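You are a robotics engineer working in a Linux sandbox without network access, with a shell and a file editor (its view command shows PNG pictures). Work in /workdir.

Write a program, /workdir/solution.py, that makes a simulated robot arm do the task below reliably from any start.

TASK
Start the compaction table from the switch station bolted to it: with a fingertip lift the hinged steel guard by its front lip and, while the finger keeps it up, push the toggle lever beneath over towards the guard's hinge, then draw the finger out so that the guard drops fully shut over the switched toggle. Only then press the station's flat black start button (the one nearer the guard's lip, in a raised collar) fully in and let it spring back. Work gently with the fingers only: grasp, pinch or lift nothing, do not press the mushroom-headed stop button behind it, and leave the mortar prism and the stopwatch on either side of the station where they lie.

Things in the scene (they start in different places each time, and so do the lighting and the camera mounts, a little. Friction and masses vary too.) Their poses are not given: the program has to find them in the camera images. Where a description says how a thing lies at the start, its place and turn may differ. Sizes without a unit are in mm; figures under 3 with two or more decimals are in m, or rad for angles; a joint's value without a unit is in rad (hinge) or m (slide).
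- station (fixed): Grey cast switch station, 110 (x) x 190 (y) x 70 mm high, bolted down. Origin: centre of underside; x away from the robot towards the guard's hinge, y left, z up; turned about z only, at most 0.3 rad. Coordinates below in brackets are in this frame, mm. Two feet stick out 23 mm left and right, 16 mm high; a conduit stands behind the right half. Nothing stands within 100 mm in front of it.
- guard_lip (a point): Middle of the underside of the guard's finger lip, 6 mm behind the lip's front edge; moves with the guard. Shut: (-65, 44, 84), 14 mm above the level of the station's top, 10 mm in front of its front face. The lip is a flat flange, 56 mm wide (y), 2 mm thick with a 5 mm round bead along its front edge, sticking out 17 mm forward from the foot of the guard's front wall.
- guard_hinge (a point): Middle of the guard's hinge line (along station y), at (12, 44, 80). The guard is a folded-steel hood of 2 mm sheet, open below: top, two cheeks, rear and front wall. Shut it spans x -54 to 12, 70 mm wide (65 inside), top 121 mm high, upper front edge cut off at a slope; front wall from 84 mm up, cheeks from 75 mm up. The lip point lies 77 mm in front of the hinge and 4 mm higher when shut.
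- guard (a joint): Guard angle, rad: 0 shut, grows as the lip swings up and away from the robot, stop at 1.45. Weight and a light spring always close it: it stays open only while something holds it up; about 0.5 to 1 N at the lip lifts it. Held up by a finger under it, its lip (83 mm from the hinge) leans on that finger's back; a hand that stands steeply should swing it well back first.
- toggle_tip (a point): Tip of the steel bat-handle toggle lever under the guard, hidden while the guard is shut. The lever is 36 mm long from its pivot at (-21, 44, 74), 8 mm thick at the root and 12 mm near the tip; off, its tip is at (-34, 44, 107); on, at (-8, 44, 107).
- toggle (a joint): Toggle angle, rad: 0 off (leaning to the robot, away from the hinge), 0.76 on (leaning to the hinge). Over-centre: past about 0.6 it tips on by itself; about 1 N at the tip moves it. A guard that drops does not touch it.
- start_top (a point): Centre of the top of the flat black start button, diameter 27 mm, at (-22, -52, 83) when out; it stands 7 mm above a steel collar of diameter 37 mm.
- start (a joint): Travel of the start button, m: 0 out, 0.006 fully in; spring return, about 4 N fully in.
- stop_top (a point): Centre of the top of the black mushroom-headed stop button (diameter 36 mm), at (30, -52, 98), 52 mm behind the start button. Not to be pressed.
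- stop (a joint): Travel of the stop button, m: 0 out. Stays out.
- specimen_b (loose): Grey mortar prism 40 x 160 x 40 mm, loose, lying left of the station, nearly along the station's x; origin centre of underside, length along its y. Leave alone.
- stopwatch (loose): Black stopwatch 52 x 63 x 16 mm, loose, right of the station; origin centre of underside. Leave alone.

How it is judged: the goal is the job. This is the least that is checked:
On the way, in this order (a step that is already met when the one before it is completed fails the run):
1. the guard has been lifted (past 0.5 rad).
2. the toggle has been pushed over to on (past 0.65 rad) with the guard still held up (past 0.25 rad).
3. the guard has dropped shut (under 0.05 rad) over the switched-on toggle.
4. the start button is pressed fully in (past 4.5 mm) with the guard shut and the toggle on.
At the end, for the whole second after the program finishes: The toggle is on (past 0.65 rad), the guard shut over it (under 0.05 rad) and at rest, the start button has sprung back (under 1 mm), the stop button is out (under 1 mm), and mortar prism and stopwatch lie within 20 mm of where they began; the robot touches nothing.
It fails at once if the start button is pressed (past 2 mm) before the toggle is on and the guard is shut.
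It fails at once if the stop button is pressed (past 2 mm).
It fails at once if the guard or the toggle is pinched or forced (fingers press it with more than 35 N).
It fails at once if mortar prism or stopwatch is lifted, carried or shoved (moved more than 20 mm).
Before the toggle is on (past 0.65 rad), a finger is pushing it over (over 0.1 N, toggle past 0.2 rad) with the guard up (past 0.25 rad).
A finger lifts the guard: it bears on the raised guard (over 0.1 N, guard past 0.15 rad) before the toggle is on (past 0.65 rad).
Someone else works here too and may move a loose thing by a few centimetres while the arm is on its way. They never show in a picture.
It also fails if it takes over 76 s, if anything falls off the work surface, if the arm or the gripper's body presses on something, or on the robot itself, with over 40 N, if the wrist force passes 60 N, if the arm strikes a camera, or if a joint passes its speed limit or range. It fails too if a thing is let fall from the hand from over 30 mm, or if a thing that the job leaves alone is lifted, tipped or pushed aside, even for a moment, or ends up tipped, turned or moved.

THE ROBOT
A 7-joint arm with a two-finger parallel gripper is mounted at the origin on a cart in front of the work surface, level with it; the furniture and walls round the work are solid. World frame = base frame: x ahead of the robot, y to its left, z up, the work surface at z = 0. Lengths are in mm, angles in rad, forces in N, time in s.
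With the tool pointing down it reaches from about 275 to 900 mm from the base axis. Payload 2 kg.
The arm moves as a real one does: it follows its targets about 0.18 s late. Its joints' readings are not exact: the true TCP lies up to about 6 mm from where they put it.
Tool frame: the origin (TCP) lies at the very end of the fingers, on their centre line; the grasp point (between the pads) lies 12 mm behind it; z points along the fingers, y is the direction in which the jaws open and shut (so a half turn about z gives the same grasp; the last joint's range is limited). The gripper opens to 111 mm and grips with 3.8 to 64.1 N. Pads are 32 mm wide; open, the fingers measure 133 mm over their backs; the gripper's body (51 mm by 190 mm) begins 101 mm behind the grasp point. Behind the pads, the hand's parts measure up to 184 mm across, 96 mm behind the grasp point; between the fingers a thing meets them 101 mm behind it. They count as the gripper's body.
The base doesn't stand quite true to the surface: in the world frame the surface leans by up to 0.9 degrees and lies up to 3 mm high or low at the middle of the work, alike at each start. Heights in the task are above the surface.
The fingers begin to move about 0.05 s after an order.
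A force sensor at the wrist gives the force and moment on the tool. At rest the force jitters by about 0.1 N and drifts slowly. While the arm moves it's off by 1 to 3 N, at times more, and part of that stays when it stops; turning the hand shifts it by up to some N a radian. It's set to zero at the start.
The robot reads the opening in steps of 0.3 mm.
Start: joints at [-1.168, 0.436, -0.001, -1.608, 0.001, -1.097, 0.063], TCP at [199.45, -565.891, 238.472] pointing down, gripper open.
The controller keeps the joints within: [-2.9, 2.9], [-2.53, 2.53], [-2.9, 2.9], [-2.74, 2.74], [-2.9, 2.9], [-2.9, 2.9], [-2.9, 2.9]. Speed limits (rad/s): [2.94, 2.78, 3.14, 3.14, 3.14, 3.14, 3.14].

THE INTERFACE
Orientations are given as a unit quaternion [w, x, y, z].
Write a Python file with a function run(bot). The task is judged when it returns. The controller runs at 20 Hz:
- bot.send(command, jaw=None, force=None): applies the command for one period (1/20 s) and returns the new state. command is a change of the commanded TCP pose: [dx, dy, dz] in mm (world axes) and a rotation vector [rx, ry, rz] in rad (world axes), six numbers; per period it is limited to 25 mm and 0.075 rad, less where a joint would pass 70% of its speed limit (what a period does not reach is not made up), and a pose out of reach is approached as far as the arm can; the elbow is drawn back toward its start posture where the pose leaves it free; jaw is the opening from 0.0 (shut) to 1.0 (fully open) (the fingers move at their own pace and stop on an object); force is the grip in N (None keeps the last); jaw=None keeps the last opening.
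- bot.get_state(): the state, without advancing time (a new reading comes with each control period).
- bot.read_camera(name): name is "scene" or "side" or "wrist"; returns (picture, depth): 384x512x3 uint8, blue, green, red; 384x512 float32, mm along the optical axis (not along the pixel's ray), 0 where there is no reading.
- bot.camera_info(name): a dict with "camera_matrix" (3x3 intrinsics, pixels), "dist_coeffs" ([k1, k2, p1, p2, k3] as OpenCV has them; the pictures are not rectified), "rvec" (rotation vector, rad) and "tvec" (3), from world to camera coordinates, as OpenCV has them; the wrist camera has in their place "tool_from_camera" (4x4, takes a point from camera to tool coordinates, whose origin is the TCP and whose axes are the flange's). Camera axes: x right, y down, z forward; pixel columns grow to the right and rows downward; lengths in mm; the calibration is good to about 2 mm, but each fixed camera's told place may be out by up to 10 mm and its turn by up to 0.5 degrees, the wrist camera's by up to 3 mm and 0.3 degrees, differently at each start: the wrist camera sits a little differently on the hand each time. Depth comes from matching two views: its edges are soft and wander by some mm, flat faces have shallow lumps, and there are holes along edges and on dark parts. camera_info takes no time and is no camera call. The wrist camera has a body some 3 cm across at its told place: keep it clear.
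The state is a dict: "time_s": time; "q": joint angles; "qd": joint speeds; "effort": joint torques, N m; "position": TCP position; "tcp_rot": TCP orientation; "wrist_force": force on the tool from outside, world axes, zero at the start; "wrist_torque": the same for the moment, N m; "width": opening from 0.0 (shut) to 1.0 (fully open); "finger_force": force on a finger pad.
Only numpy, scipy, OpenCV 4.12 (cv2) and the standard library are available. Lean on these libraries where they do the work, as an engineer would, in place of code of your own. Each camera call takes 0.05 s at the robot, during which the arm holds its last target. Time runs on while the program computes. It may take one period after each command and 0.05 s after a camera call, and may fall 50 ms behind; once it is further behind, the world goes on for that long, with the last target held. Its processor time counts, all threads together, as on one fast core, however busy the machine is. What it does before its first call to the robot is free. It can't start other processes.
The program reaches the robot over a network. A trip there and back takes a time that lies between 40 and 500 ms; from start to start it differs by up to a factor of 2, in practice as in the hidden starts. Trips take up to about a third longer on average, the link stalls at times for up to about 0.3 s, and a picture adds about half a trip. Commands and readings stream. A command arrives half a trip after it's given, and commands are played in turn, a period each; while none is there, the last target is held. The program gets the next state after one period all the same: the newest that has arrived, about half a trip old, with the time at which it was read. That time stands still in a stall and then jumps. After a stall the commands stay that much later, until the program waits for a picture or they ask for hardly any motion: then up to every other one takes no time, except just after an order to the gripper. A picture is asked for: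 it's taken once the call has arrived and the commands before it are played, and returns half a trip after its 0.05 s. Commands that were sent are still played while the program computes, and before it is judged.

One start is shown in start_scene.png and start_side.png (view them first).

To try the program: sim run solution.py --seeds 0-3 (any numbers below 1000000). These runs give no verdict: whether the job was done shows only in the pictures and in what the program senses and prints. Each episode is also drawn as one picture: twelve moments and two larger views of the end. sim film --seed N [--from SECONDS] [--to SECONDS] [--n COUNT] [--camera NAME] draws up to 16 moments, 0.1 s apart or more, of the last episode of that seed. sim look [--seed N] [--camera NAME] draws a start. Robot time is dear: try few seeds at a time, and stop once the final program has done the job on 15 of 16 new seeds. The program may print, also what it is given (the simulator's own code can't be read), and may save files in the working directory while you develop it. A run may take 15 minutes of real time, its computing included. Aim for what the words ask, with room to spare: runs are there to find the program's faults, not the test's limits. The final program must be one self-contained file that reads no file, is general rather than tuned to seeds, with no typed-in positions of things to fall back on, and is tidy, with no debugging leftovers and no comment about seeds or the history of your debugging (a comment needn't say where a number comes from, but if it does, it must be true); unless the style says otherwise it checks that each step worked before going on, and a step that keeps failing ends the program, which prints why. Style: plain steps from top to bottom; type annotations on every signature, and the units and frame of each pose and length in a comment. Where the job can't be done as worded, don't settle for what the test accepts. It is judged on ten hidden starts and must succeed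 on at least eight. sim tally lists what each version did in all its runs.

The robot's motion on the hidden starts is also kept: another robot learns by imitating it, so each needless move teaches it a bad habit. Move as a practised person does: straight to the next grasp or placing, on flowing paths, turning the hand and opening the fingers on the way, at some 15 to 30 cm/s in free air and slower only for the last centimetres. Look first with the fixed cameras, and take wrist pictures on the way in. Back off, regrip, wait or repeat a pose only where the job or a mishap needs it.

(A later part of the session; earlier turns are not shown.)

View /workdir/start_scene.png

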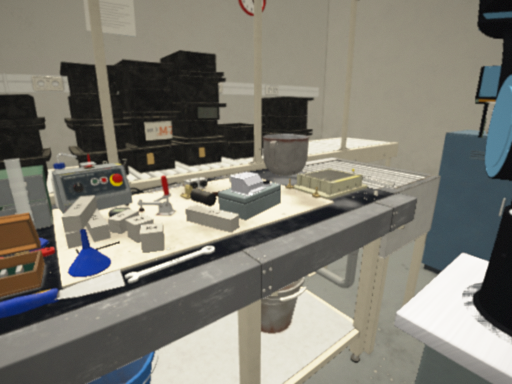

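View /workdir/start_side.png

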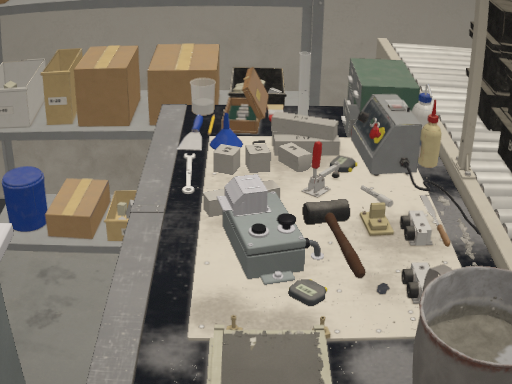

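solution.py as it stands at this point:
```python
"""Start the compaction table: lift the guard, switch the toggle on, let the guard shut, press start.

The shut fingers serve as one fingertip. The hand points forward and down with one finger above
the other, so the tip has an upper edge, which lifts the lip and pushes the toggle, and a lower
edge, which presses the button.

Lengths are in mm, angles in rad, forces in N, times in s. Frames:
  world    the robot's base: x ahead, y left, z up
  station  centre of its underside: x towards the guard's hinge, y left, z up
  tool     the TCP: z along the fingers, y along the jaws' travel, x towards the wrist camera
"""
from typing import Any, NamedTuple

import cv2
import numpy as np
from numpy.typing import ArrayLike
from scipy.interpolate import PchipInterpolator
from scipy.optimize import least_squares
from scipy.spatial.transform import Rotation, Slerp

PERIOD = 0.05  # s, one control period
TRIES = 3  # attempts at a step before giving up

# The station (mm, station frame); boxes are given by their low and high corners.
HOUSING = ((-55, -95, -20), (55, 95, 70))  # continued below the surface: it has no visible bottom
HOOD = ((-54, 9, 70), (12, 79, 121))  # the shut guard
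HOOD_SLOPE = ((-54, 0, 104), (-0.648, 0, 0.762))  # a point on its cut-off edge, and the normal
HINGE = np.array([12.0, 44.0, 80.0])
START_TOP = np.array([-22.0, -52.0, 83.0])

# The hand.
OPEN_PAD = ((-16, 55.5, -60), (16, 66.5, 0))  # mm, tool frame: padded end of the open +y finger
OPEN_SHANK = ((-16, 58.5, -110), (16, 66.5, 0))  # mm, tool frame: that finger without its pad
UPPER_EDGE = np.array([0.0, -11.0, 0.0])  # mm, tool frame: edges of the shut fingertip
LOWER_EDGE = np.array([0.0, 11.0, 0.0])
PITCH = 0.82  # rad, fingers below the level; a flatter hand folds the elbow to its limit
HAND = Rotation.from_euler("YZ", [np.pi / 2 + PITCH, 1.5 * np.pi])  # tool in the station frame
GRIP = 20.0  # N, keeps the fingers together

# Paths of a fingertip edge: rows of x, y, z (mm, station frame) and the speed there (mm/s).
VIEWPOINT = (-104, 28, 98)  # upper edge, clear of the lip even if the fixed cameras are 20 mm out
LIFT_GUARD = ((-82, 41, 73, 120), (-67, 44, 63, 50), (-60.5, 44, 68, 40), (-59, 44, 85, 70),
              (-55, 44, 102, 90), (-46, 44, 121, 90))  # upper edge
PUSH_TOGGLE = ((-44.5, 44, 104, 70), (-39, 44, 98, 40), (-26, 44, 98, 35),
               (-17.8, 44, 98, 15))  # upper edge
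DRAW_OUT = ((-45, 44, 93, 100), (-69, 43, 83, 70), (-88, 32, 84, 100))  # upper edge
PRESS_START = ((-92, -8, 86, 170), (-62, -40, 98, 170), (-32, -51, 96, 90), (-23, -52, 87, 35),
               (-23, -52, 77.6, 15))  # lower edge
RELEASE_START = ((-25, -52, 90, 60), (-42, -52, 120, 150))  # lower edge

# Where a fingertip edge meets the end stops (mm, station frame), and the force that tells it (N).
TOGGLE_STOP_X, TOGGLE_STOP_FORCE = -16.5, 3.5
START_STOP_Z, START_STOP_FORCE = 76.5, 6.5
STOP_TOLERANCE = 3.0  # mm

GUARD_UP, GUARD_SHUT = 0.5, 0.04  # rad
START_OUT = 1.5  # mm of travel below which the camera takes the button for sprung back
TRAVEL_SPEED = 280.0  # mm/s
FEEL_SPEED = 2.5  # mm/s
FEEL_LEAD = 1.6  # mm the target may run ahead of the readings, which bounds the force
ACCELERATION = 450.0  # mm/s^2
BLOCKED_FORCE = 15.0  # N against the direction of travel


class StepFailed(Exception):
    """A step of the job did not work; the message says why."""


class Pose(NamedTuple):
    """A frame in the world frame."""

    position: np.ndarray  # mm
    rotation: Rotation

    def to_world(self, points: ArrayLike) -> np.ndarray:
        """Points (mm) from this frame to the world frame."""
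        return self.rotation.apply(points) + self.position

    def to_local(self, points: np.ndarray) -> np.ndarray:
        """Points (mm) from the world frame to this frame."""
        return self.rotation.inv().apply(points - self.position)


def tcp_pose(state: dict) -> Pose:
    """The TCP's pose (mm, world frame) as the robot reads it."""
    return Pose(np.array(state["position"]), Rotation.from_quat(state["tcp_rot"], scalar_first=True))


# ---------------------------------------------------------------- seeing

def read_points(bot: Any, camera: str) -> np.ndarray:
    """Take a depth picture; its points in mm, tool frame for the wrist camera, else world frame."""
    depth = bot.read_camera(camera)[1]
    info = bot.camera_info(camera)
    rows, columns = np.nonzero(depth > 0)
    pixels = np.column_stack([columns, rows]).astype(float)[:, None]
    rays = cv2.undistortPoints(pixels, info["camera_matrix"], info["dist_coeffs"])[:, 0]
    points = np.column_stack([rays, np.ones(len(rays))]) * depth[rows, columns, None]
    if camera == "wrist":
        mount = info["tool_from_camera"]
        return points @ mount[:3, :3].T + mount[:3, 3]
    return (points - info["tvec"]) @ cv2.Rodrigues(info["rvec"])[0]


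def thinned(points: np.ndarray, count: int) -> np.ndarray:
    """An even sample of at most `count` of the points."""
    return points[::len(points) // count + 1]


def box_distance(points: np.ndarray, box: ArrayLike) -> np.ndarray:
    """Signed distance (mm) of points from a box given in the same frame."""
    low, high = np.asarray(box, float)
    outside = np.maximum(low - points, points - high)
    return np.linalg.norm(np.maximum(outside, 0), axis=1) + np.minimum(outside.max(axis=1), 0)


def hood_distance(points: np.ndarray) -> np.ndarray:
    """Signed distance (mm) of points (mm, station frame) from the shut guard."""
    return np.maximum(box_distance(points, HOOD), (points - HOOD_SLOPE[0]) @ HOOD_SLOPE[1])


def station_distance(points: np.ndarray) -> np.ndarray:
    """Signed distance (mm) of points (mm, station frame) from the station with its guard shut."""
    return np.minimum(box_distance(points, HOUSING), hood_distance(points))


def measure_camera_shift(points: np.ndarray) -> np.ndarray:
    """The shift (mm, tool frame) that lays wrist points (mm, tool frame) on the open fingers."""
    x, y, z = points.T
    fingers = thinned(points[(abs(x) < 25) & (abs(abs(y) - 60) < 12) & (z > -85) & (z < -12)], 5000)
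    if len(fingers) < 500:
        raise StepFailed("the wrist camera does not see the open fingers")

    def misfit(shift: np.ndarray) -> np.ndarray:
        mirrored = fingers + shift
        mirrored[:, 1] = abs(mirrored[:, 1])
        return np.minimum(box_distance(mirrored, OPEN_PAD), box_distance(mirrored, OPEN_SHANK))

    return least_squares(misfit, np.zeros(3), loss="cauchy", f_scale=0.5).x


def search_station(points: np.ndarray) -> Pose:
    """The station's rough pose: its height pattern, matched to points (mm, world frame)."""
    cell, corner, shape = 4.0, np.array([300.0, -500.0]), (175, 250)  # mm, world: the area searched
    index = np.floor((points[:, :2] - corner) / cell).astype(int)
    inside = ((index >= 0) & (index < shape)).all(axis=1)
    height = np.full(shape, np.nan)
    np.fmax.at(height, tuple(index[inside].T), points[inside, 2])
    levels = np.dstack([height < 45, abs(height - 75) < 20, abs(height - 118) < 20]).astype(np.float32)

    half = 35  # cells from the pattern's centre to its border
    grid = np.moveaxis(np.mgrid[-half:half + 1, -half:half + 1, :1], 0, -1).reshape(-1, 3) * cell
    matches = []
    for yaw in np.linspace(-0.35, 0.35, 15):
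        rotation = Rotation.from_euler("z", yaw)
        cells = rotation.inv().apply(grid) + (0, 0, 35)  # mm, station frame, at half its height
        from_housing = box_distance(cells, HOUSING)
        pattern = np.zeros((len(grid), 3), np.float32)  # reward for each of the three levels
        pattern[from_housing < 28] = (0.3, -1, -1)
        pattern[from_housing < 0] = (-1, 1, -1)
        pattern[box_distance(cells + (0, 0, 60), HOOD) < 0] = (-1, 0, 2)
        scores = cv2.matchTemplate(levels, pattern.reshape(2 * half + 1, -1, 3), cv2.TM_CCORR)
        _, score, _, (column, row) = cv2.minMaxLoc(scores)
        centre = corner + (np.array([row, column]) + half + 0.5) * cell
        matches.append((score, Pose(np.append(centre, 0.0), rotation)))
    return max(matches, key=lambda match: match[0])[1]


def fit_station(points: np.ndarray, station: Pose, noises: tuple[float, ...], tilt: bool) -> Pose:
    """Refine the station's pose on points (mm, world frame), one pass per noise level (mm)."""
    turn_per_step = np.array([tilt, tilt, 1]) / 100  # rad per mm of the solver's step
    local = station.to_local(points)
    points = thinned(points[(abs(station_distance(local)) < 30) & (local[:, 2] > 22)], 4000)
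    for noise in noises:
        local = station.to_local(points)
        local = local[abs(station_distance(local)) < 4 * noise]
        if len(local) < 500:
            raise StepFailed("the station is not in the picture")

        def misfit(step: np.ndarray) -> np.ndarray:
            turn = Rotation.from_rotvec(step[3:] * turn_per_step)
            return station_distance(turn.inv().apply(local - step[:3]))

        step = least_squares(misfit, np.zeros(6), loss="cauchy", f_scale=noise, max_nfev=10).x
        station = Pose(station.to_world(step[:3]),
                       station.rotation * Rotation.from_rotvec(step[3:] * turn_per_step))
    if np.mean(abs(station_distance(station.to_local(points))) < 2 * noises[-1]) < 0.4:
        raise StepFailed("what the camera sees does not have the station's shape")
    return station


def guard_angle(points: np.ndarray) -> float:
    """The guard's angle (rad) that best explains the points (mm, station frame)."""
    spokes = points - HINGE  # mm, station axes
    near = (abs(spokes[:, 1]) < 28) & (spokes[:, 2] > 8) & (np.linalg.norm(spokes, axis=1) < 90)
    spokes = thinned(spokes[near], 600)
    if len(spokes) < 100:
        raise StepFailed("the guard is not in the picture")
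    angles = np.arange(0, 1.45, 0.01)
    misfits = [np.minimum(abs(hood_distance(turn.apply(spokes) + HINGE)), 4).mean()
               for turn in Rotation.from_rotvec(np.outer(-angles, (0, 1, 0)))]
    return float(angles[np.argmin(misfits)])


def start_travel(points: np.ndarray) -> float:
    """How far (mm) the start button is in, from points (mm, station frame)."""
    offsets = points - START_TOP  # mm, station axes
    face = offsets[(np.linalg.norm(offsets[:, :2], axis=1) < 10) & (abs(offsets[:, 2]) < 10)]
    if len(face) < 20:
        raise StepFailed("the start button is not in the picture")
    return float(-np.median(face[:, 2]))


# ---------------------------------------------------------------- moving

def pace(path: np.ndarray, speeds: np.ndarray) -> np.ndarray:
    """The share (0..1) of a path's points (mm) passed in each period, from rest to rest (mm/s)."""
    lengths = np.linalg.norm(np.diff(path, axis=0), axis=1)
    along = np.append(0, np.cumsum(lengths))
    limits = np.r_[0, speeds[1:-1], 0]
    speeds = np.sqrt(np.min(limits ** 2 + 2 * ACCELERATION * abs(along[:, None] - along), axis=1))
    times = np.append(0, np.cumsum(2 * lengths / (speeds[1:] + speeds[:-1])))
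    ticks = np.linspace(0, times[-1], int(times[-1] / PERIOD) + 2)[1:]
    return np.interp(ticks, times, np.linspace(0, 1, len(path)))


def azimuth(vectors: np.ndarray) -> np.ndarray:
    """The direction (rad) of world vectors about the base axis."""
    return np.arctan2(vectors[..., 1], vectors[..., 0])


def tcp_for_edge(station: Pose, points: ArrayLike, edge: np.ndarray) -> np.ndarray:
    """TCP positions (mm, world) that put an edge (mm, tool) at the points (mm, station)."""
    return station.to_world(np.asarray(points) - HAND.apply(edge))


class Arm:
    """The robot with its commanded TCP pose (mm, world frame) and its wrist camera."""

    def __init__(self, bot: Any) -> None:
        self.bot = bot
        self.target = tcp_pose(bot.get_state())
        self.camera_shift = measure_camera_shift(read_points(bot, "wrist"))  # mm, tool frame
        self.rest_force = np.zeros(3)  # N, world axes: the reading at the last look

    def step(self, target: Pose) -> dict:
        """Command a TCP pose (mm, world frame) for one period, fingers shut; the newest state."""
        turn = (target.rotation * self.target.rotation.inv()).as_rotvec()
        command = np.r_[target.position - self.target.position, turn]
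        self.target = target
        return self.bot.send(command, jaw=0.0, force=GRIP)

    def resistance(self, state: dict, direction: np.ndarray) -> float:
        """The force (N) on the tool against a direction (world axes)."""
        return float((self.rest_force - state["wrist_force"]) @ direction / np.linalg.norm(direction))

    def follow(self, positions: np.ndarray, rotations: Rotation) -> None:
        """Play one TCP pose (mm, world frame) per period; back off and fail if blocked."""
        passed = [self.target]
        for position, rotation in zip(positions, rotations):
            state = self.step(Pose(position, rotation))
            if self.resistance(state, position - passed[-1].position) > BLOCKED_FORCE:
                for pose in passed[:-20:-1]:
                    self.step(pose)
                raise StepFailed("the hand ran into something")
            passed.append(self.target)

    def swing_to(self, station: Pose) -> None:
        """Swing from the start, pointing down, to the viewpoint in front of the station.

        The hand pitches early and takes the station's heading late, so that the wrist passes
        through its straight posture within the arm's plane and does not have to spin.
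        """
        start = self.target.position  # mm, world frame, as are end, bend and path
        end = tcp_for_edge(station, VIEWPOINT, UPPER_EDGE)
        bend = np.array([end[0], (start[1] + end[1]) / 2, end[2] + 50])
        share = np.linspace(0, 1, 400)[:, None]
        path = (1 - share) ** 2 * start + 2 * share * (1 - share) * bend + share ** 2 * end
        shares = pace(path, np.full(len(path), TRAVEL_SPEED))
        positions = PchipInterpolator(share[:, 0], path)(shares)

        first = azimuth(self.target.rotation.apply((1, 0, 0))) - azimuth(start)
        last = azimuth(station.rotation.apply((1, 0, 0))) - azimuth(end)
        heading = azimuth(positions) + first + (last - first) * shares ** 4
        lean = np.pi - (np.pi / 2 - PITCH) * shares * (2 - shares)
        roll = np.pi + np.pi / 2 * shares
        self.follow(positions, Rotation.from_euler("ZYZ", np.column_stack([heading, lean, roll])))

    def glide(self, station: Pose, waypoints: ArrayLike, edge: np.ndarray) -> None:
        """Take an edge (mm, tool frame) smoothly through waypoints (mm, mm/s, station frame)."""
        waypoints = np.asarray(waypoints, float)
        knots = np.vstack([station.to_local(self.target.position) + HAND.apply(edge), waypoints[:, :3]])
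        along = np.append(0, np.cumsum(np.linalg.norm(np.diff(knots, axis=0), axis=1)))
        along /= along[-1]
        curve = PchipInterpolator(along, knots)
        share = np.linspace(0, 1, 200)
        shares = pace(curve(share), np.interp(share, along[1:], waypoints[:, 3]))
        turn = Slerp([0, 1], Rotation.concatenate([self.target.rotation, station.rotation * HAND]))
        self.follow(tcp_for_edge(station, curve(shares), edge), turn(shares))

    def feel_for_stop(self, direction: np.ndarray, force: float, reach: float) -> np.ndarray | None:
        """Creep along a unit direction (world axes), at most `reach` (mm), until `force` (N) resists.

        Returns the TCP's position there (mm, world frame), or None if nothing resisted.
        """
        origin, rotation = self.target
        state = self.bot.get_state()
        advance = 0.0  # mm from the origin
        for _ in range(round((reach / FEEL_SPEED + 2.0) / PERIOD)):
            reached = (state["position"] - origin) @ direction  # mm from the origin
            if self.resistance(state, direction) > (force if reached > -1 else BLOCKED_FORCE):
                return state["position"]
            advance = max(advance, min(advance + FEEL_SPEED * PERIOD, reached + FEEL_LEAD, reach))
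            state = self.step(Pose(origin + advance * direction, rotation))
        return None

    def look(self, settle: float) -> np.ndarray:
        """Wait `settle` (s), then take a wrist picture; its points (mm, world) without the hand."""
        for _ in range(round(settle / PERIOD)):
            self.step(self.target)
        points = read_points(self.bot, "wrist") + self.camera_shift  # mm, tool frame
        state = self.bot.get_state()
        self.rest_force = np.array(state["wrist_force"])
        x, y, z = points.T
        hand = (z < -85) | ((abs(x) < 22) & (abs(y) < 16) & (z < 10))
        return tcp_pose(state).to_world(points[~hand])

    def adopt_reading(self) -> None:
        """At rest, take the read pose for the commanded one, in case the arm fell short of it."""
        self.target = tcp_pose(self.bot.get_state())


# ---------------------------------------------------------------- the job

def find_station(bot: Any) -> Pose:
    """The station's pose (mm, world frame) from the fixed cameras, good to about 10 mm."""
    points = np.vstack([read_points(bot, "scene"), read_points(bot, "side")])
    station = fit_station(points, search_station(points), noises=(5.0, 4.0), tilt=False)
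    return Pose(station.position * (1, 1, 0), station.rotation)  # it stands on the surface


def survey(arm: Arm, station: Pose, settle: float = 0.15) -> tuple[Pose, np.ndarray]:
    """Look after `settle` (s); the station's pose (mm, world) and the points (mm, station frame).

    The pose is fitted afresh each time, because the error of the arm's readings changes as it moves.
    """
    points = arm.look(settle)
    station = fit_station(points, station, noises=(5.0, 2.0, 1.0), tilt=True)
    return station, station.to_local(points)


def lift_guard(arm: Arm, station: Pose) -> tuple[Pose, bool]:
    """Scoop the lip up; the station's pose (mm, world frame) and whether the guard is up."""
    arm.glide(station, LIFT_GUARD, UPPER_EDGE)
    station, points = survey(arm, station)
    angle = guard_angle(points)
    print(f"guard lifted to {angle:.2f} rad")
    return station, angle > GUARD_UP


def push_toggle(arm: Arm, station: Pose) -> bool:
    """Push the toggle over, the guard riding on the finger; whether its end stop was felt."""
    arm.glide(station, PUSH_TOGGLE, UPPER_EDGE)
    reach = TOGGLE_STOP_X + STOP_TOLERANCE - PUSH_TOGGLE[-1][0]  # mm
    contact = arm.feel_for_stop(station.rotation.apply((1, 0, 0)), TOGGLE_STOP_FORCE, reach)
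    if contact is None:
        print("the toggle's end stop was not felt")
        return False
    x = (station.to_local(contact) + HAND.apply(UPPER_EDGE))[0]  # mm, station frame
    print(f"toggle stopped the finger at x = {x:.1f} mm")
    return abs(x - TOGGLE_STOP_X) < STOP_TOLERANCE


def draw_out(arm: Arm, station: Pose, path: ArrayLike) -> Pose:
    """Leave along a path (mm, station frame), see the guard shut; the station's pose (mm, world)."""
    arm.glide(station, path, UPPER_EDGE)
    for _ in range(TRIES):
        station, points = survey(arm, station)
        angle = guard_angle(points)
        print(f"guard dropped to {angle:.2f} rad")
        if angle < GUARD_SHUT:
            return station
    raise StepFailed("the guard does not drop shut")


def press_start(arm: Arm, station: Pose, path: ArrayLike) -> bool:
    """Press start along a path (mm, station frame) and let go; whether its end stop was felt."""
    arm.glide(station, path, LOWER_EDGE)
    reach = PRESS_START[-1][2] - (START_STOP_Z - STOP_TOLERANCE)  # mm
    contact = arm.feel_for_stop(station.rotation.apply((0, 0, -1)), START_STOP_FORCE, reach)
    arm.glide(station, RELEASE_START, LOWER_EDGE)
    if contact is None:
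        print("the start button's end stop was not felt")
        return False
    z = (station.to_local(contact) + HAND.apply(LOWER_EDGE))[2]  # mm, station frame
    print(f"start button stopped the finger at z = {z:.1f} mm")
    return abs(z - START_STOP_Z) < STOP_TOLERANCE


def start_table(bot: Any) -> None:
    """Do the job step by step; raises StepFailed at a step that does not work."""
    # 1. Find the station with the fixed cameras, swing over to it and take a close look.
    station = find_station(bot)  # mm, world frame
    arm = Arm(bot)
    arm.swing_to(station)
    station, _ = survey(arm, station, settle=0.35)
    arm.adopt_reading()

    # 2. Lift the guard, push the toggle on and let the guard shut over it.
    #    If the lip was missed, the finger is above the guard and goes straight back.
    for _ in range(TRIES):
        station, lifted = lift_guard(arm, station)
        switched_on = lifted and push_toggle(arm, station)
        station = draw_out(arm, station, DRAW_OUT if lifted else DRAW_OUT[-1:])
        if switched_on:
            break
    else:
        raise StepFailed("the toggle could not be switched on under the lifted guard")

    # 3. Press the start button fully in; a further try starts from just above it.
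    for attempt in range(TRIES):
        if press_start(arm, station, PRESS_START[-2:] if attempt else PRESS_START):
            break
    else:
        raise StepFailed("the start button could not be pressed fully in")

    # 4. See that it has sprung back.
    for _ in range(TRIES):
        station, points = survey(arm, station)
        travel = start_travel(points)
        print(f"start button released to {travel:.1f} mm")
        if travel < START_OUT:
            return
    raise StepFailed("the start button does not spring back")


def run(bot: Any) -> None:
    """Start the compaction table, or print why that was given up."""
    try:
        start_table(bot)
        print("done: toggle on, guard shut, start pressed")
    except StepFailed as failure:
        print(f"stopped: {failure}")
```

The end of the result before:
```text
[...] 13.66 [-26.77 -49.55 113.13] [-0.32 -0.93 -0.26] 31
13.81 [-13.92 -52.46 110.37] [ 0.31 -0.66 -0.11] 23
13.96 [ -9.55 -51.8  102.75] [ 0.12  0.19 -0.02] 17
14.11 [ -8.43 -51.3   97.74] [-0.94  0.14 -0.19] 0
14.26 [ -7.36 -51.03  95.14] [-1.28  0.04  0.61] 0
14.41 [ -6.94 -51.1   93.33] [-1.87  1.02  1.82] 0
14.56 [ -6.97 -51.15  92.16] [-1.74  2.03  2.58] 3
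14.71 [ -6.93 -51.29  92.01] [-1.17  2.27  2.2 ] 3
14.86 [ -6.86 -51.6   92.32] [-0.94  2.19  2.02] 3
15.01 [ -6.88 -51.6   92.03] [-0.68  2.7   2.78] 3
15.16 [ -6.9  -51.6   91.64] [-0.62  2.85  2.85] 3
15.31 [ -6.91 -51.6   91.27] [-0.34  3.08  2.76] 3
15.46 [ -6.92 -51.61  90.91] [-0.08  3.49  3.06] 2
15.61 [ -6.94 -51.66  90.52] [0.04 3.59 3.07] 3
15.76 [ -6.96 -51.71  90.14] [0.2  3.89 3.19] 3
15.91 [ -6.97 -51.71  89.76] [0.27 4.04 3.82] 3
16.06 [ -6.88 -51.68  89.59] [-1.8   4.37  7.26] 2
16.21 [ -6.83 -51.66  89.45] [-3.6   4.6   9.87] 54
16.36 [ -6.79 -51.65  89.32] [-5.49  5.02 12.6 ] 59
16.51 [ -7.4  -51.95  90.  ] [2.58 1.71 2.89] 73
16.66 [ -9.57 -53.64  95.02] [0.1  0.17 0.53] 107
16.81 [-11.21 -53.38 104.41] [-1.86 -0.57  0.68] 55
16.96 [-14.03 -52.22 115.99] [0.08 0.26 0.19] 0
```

```bash
cd /workdir; python3 - <<'E'
s=open('solution.py').read()
def rep(a,b):
    global s
    assert s.count(a)==1,a
    s=s.replace(a,b)
rep('''def lift_guard(arm: Arm, station: Pose) -> tuple[Pose, bool]:
    """Scoop the lip up; the station's pose (mm, world frame) and whether the guard is up."""
    arm.glide(station, LIFT_GUARD, UPPER_EDGE)
    station, points = survey(arm, station)
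''','''def lift_guard(arm: Arm, station: Pose) -> bool:
    """Scoop the lip up with the fingertip; whether the guard is seen to be up."""
    arm.glide(station, LIFT_GUARD, UPPER_EDGE)
    _, points = survey(arm, station)
''')
rep("return station, angle > GUARD_UP","return angle > GUARD_UP")
rep('''        station, lifted = lift_guard(arm, station)
''','''        lifted = lift_guard(arm, station)
''')
rep('''        station = draw_out(arm, station, DRAW_OUT if lifted else DRAW_OUT[-1:])
        if switched_on:
            break
''','''        seen_again = draw_out(arm, station, DRAW_OUT if lifted else DRAW_OUT[-1:])
        if switched_on:
            break
        station = seen_again
''')
rep('''        station, points = survey(arm, station)
        travel''','''        _, points = survey(arm, station)
        travel''')
rep("(-46, 44, 121, 90))","(-44.5, 44, 123, 90))")
rep('''PUSH_TOGGLE = ((-44.5, 44, 104, 70), (-39, 44, 98, 40), (-26, 44, 98, 35),
               (-17.8, 44, 98, 15))''','''PUSH_TOGGLE = ((-44, 44, 105, 70), (-39, 44, 99, 40), (-26, 44, 99, 35),
               (-17.6, 44, 99, 15))''')
rep("TOGGLE_STOP_FORCE = -16.5","TOGGLE_STOP_FORCE = -16.2")
rep("76.5, 6.5","76.0, 6.5")
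rep("77.6, 15","77.5, 15")
rep("STOP_TOLERANCE = 3.0","STOP_TOLERANCE = 3.2")
rep('''

class StepFailed''','''

class StepFailed''')
rep('''  tool     the TCP: z along the fingers, y along the jaws' travel, x towards the wrist camera
''','''  tool     the TCP: z along the fingers, y along the jaws' travel, x towards the wrist camera
An argument named `station` is always the station's pose in the world frame.
''')
open('solution.py','w').write(s)
E
cat solution.py - > fault.py <<'E'

_l=lift_guard;_n=[0]
def lift_guard(arm,station):
    _n[0]+=1
    return _l(arm,Pose(station.to_world((-16,0,0)),station.rotation) if _n[0]==1 else station)
_t=push_toggle;_m=[0]
def push_toggle(arm,station):
    _m[0]+=1
    return _t(arm,Pose(station.to_world((-10,0,0)),station.rotation) if _m[0]==1 else station)
_p=press_start;_k=[0]
def press_start(arm,station,path):
    _k[0]+=1
    return _p(arm,Pose(station.to_world((0,0,12)),station.rotation) if _k[0]==1 else station,path)
E
sim run fault.py --seeds 8; cat solution.py rec.py > dev.py; sim run dev.py --seeds 0,9
```

```text
seed 8: ran (36.75 s, 0.65 s of it while the program computed)
  peaks (forces smoothed over 0.04 s; joint_speed as a share of its limit): {'wrist_N': 13.04, 'joint_speed': 0.35}
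  printed:
    guard lifted to 0.00 rad
    guard dropped to 0.00 rad
    guard lifted to 0.61 rad
    the toggle's end stop was not felt
    guard dropped to 0.00 rad
    guard lifted to 0.60 rad
    toggle stopped the finger at x = -15.6 mm
    guard dropped to 0.00 rad
    the start button's end stop was not felt
    start button stopped the finger at z = 75.7 mm
    start button released to -0.2 mm
    done: toggle on, guard shut, start pressed
seed 8 drawn, picture: /workdir/pics/film_16_8.png
1 run
seed 0: ran (18.51 s, 0.49 s of it while the program computed)
  peaks (forces smoothed over 0.04 s; joint_speed as a share of its limit): {'wrist_N': 15.8, 'joint_speed': 0.34}
  printed:
    guard lifted to 0.59 rad
    toggle stopped the finger at x = -16.7 mm
    guard dropped to 0.00 rad
    start button stopped the finger at z = 75.8 mm
    start button released to 0.1 mm
    done: toggle on, guard shut, start pressed
    data/s213602719.pkl [-1.17  0.21 -0.77 -2.41 -0.08 -1.1   0.06] [ 1.14  0.93 -0.   -1.61  1.15  0.43  2.18]
seed 9: ran (18.46 s, 0.39 s of it while the program computed)
  peaks (forces smoothed over 0.04 s; joint_speed as a share of its limit): {'wrist_N': 17.0, 'joint_speed': 0.3}
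  printed:
    guard lifted to 0.59 rad
    toggle stopped the finger at x = -15.9 mm
    guard dropped to 0.00 rad
    start button stopped the finger at z = 76.0 mm
    start button released to -0.0 mm
    done: toggle on, guard shut, start pressed
    data/s213603808.pkl [-1.17  0.21 -0.22 -2.55 -0.09 -1.1   0.06] [ 0.36  0.6   0.18 -1.61  0.28  0.66  1.57]
seed 0 drawn, picture: /workdir/pics/film_18_0.png
seed 9 drawn, picture: /workdir/pics/film_18_9.png
2 run
```

```bash
cd /workdir; python3 - <<'E'
import solution as s,pickle,glob,numpy as np,cv2
log,pics,o,S,t=pickle.load(open(sorted(glob.glob('data/r*.pkl'))[-1],'rb'))
class B:
    def read_camera(b,n): return b.p[2]
    def camera_info(b,n): return b.p[3]
    def get_state(b): return b.p[4]
b=B();b.p=pics[0];a=s.Arm(b);out=[]
for p in pics:
    if p[0] in('up','up2') and p[1]=='wrist':
        b.p=p;_,Q=s.survey(a,s.Pose(o,S),0);Q=Q[(abs(Q[:,1]-44)<4)&(abs(Q[:,0]+21)<30)&(Q[:,2]>66)&(Q[:,2]<115)]
        im=np.zeros((600,600,3),np.uint8)
        f=lambda x,z:(int((x+51)*10),int((122-z)*10))
        cv2.line(im,f(-21,74),f(-34,107),(0,0,255));cv2.line(im,f(-21,74),f(-8,107),(0,255,0))
        for q in Q: cv2.circle(im,f(q[0],q[2]),2,(255,255,255),-1)
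        out.append(np.hstack([cv2.resize(p[2][0][155:255,200:300],(600,600),interpolation=cv2.INTER_CUBIC),im]))
cv2.imwrite('a.png',np.vstack(out))
E
sim film --seed 9 --from 5 --to 17.5 --n 16 --camera side
```

View /workdir/a.png

```text
picture: /workdir/pics/part_1_9.png
```

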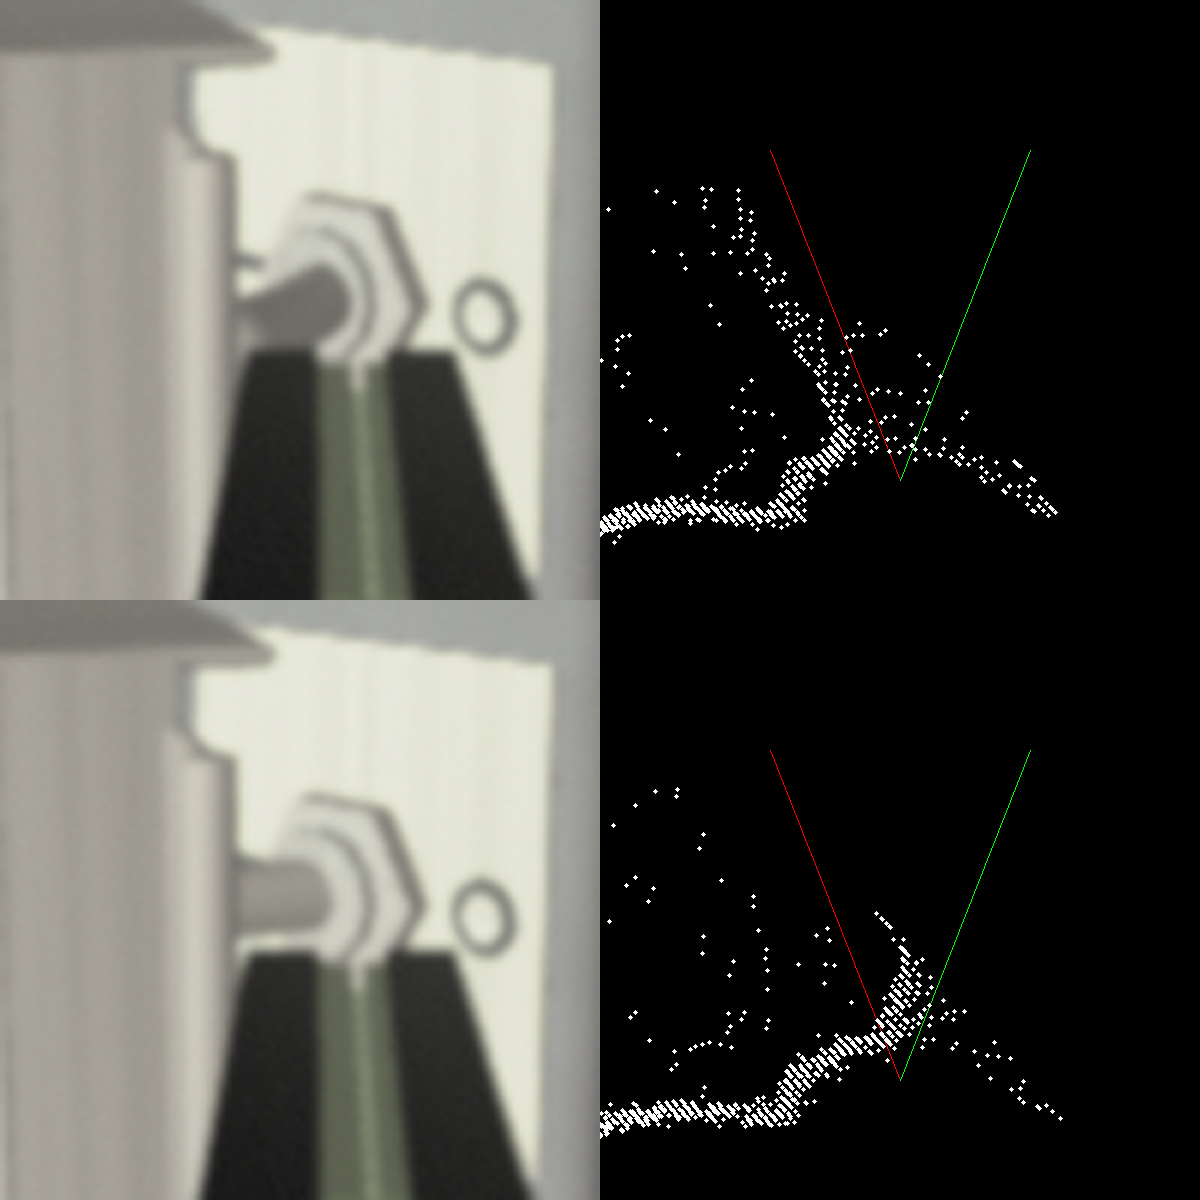

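```bash
cd /workdir; python3 - <<'E'
s=open('solution.py').read()
def rep(a,b):
    global s
    assert s.count(a)==1,a
    s=s.replace(a,b)
rep("a flatter hand folds the elbow to its limit","a flatter hand folds the elbow near its limit")
rep('''            if self.resistance(state, direction) > (force if reached > -1 else BLOCKED_FORCE):
''','''            caught_up = reached > -1.0  # until then the arm still moves and the force is noisy
            if self.resistance(state, direction) > (force if caught_up else BLOCKED_FORCE):
''')
rep("origin, rotation = self.target\n","origin, rotation = self.target  # mm, world frame\n")
rep("            passed.append(self.target)\n","            passed.append(self.target)\n")
rep("        passed = [self.target]\n","        passed = [self.target]  # mm, world frame\n")
rep('''        knots = np.vstack([station.to_local(self.target.position) + HAND.apply(edge), waypoints[:, :3]])
''','''        here = station.to_local(self.target.position) + HAND.apply(edge)  # mm, station frame
        knots = np.vstack([here, waypoints[:, :3]])
''')
rep('''    cell, corner, shape = 4.0, np.array([300.0, -500.0]), (175, 250)  # mm, world: the area searched
''','''    cell = 4.0  # mm
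    corner, shape = np.array([300.0, -500.0]), (175, 250)  # the area searched: mm, world; cells
''')
rep("    height = np.full(shape, np.nan)\n","    height = np.full(shape, np.nan)  # mm; its three levels are bench, housing and guard\n")
rep("START_TOP = np.array([-22.0, -52.0, 83.0])","START_TOP = np.array([-22.0, -52.0, 83.0])  # the start button's face, when out")
open('solution.py','w').write(s)
E
sim run solution.py --seeds 100-103
```

View /workdir/pics/part_1_9.png

```text
seed 100: ran (16.76 s, 0.49 s of it while the program computed)
  peaks (forces smoothed over 0.04 s; joint_speed as a share of its limit): {'wrist_N': 15.08, 'joint_speed': 0.26}
  printed:
    guard lifted to 0.60 rad
    toggle stopped the finger at x = -16.3 mm
    guard dropped to 0.00 rad
    start button stopped the finger at z = 76.7 mm
    start button released to 0.4 mm
    done: toggle on, guard shut, start pressed
seed 101: ran (18.07 s, 0.47 s of it while the program computed)
  peaks (forces smoothed over 0.04 s; joint_speed as a share of its limit): {'wrist_N': 13.66, 'joint_speed': 0.29}
  printed:
    guard lifted to 0.60 rad
    toggle stopped the finger at x = -16.1 mm
    guard dropped to 0.00 rad
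    start button stopped the finger at z = 76.3 mm
    start button released to -0.0 mm
    done: toggle on, guard shut, start pressed
seed 102: ran (17.47 s, 0.49 s of it while the program computed)
  peaks (forces smoothed over 0.04 s; joint_speed as a share of its limit): {'wrist_N': 12.09, 'joint_speed': 0.35}
  printed:
    guard lifted to 0.59 rad
    toggle stopped the finger at x = -16.1 mm
    guard dropped to 0.00 rad
    start button stopped the finger at z = 76.3 mm
    start button released to 0.1 mm
    done: toggle on, guard shut, start pressed
seed 103: ran (16.39 s, 0.42 s of it while the program computed)
  peaks (forces smoothed over 0.04 s; joint_speed as a share of its limit): {'wrist_N': 14.89, 'joint_speed': 0.27}
  printed:
    guard lifted to 0.61 rad
    toggle stopped the finger at x = -16.5 mm
    guard dropped to 0.00 rad
    start button stopped the finger at z = 76.5 mm
    start button released to 0.0 mm
    done: toggle on, guard shut, start pressed
seed 100 drawn, picture: /workdir/pics/film_22_100.png
seed 101 drawn, picture: /workdir/pics/film_22_101.png
seed 102 drawn, picture: /workdir/pics/film_22_102.png
seed 103 drawn, picture: /workdir/pics/film_22_103.png
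4 run
```

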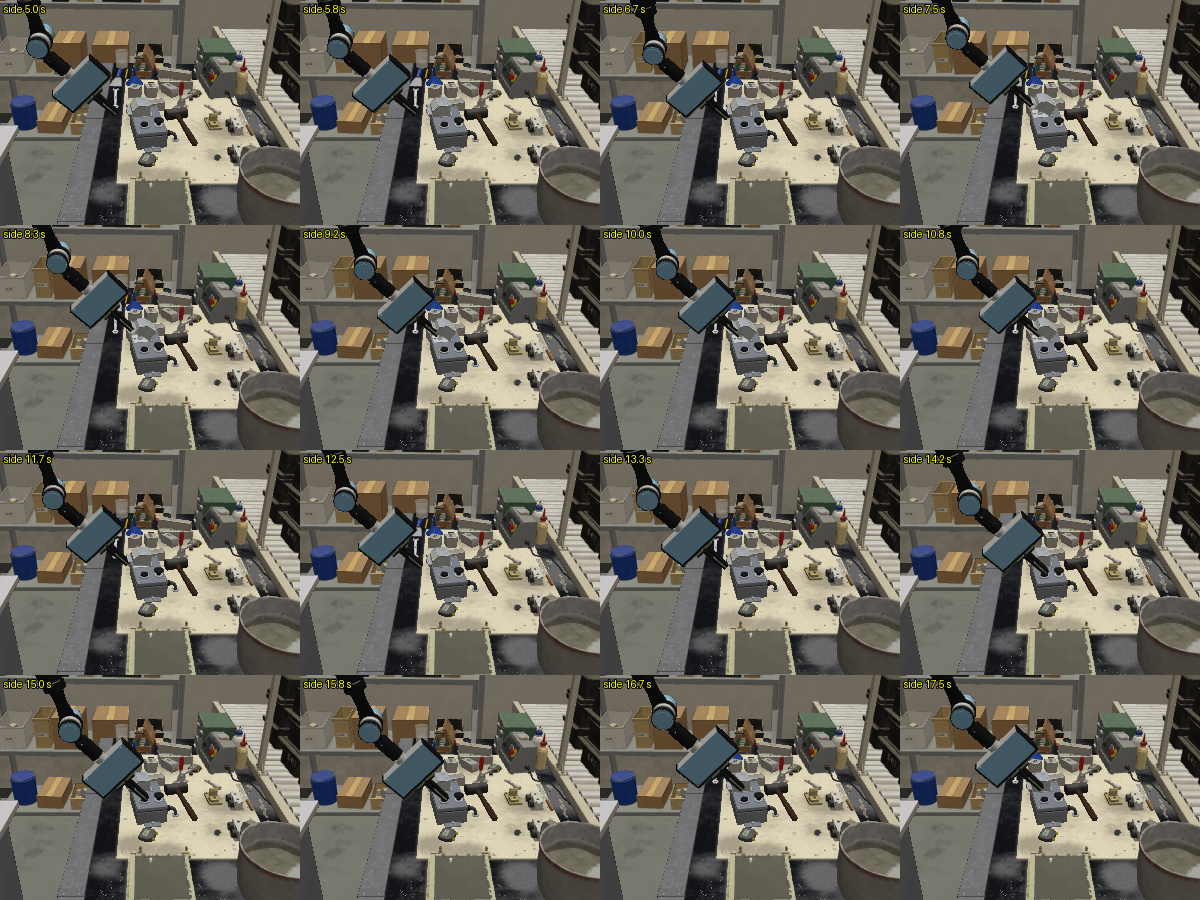

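```bash
cd /workdir; for r in 104-107 108-111 112-115; do sim run solution.py --seeds $r | grep -v -e printed: -e drawn | sed 's/(forces smoothed.*limit)//'; done; sim tally
```

```text
seed 104: ran (17.97 s, 0.47 s of it while the program computed)
  peaks : {'wrist_N': 14.43, 'joint_speed': 0.29}
    guard lifted to 0.59 rad
    toggle stopped the finger at x = -16.1 mm
    guard dropped to 0.00 rad
    start button stopped the finger at z = 76.4 mm
    start button released to -0.1 mm
    done: toggle on, guard shut, start pressed
seed 105: ran (17.92 s, 0.47 s of it while the program computed)
  peaks : {'wrist_N': 12.83, 'joint_speed': 0.34}
    guard lifted to 0.57 rad
    toggle stopped the finger at x = -15.8 mm
    guard dropped to 0.00 rad
    start button stopped the finger at z = 75.8 mm
    start button released to 0.0 mm
    done: toggle on, guard shut, start pressed
seed 106: ran (18.45 s, 0.45 s of it while the program computed)
  peaks : {'wrist_N': 14.81, 'joint_speed': 0.29}
    guard lifted to 0.60 rad
    toggle stopped the finger at x = -16.0 mm
    guard dropped to 0.00 rad
    start button stopped the finger at z = 75.9 mm
    start button released to -0.2 mm
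    done: toggle on, guard shut, start pressed
seed 107: ran (17.46 s, 0.38 s of it while the program computed)
  peaks : {'wrist_N': 11.69, 'joint_speed': 0.28}
    guard lifted to 0.58 rad
    toggle stopped the finger at x = -15.7 mm
    guard dropped to 0.00 rad
    start button stopped the finger at z = 75.2 mm
    start button released to 0.2 mm
    done: toggle on, guard shut, start pressed
4 run
seed 108: ran (16.85 s, 0.43 s of it while the program computed)
  peaks : {'wrist_N': 12.3, 'joint_speed': 0.31}
    guard lifted to 0.59 rad
    toggle stopped the finger at x = -16.3 mm
    guard dropped to 0.00 rad
    start button stopped the finger at z = 76.3 mm
    start button released to -0.0 mm
    done: toggle on, guard shut, start pressed
seed 109: ran (17.56 s, 0.45 s of it while the program computed)
  peaks : {'wrist_N': 14.26, 'joint_speed': 0.33}
    guard lifted to 0.57 rad
    toggle stopped the finger at x = -16.4 mm
    guard dropped to 0.00 rad
    start button stopped the finger at z = 76.5 mm
    start button released to 0.1 mm
    done: toggle on, guard shut, start pressed
seed 110: ran (17.61 s, 0.43 s of it while the program computed)
  peaks : {'wrist_N': 13.6, 'joint_speed': 0.31}
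    guard lifted to 0.58 rad
    toggle stopped the finger at x = -15.9 mm
    guard dropped to 0.00 rad
    start button stopped the finger at z = 76.0 mm
    start button released to 0.1 mm
    done: toggle on, guard shut, start pressed
seed 111: ran (17.03 s, 0.39 s of it while the program computed)
  peaks : {'wrist_N': 12.3, 'joint_speed': 0.3}
    guard lifted to 0.60 rad
    toggle stopped the finger at x = -16.1 mm
    guard dropped to 0.00 rad
    start button stopped the finger at z = 76.1 mm
    start button released to 0.2 mm
    done: toggle on, guard shut, start pressed
4 run
seed 112: ran (17.33 s, 0.44 s of it while the program computed)
  peaks : {'wrist_N': 15.22, 'joint_speed': 0.38}
    guard lifted to 0.59 rad
    toggle stopped the finger at x = -16.4 mm
    guard dropped to 0.00 rad
    start button stopped the finger at z = 75.1 mm
    start button released to 0.0 mm
    done: toggle on, guard shut, start pressed
seed 113: ran (17.46 s, 0.37 s of it while the program computed)
  peaks : {'wrist_N': 15.19, 'joint_speed': 0.3}
    guard lifted to 0.59 rad
    toggle stopped the finger at x = -16.4 mm
    guard dropped to 0.00 rad
    start button stopped the finger at z = 76.7 mm
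    start button released to 0.0 mm
    done: toggle on, guard shut, start pressed
seed 114: ran (17.38 s, 0.44 s of it while the program computed)
  peaks : {'wrist_N': 12.45, 'joint_speed': 0.28}
    guard lifted to 0.59 rad
    toggle stopped the finger at x = -16.2 mm
    guard dropped to 0.00 rad
    start button stopped the finger at z = 75.9 mm
    start button released to 0.1 mm
    done: toggle on, guard shut, start pressed
seed 115: ran (18.43 s, 0.47 s of it while the program computed)
  peaks : {'wrist_N': 16.16, 'joint_speed': 0.27}
    guard lifted to 0.60 rad
    toggle stopped the finger at x = -16.4 mm
    guard dropped to 0.00 rad
    start button stopped the finger at z = 76.2 mm
    start button released to 0.1 mm
    done: toggle on, guard shut, start pressed
4 run
version 1, probe.py: 4 runs, on seeds 0-3; peak wrist force 0 N, highest fall 0 mm, largest shift of a thing to be left alone 0 mm
version 2, probe2.py: 1 runs, on seeds 0; peak wrist force 1 N, highest fall 0 mm, largest shift of a thing to be left alone 0 mm
version 3, probe3.py: 1 runs, on seeds 1; peak wrist force 61 N, highest fall 0 mm, largest shift of a thing to be left alone 0 mm
version 4, probe3.py: 1 runs, on seeds 1; peak wrist force 13 N, highest fall 0 mm, largest shift of a thing to be left alone 0 mm
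version 5, dev.py: 4 runs, on seeds 0,2-4; peak wrist force 15 N, highest fall 0 mm, largest shift of a thing to be left alone 0 mm
version 6, dev.py: 4 runs, on seeds 0,5-7; peak wrist force 14 N, highest fall 0 mm, largest shift of a thing to be left alone 0 mm
version 7, fault.py: 1 runs, on seeds 8; peak wrist force 13 N, highest fall 0 mm, largest shift of a thing to be left alone 0 mm
version 8, dev.py: 2 runs, on seeds 0,9; peak wrist force 17 N, highest fall 0 mm, largest shift of a thing to be left alone 0 mm
version 9, solution.py as it stands: 16 runs, on seeds 100-115; peak wrist force 16 N, highest fall 0 mm, largest shift of a thing to be left alone 0 mm
```

View /workdir/pics/film_22_102.png

```bash
cd /workdir; mkdir -p dev; mv an.py arm.py dev.py fault.py fing.py kin.py per.py plan*.py probe*.py rec.py v?.py a.png b.png data dev/; rm -rf __pycache__; ls; grep -n -i -e seed -e pickle -e "open(" solution.py
```

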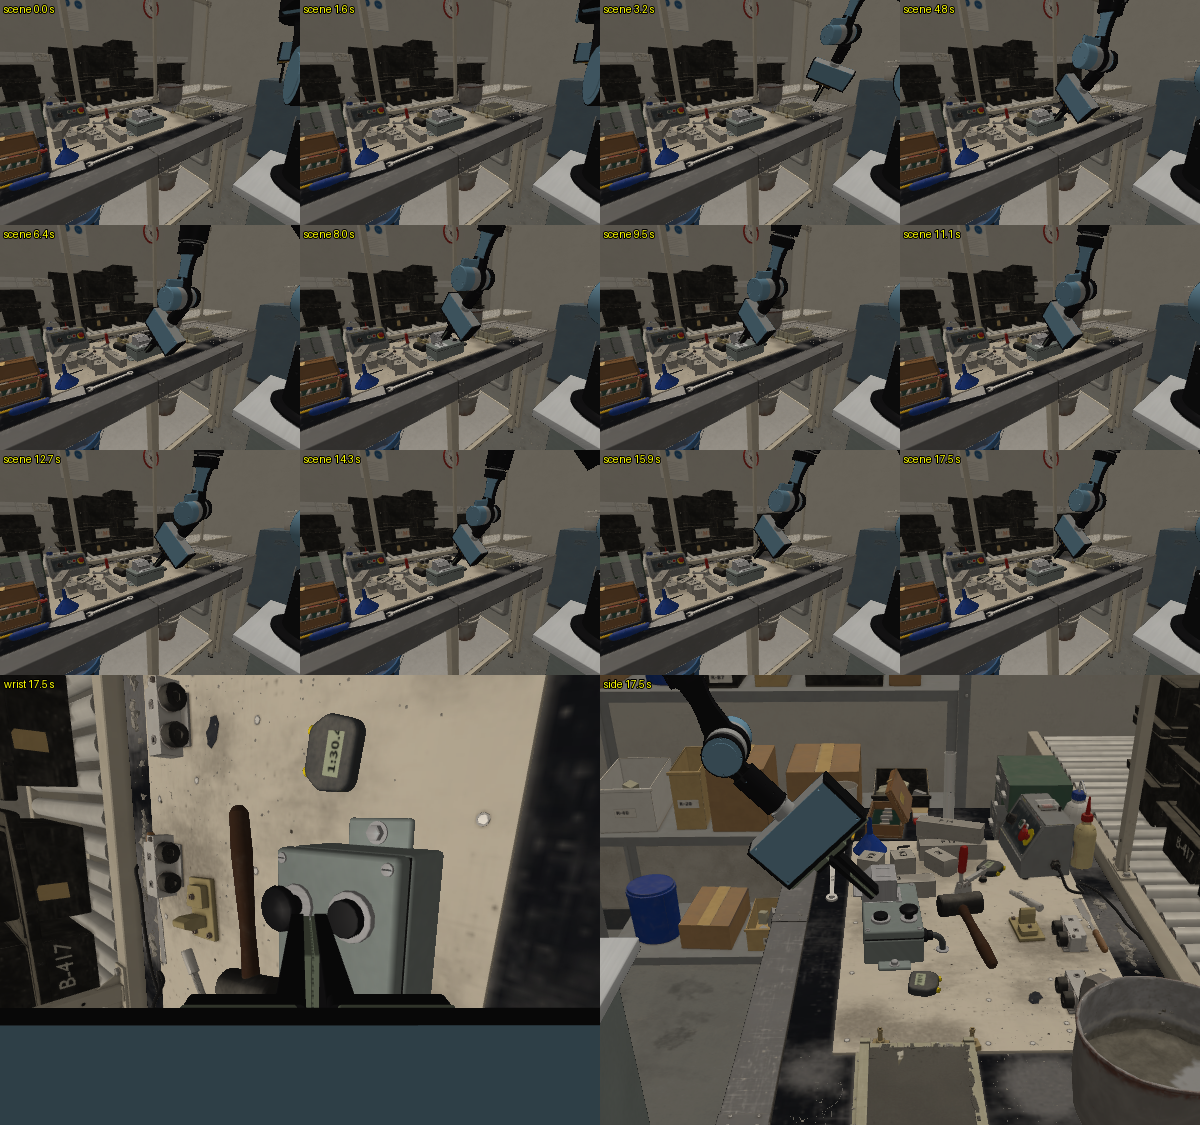

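```text
dev
pics
solution.py
start_scene.png
start_side.png
```

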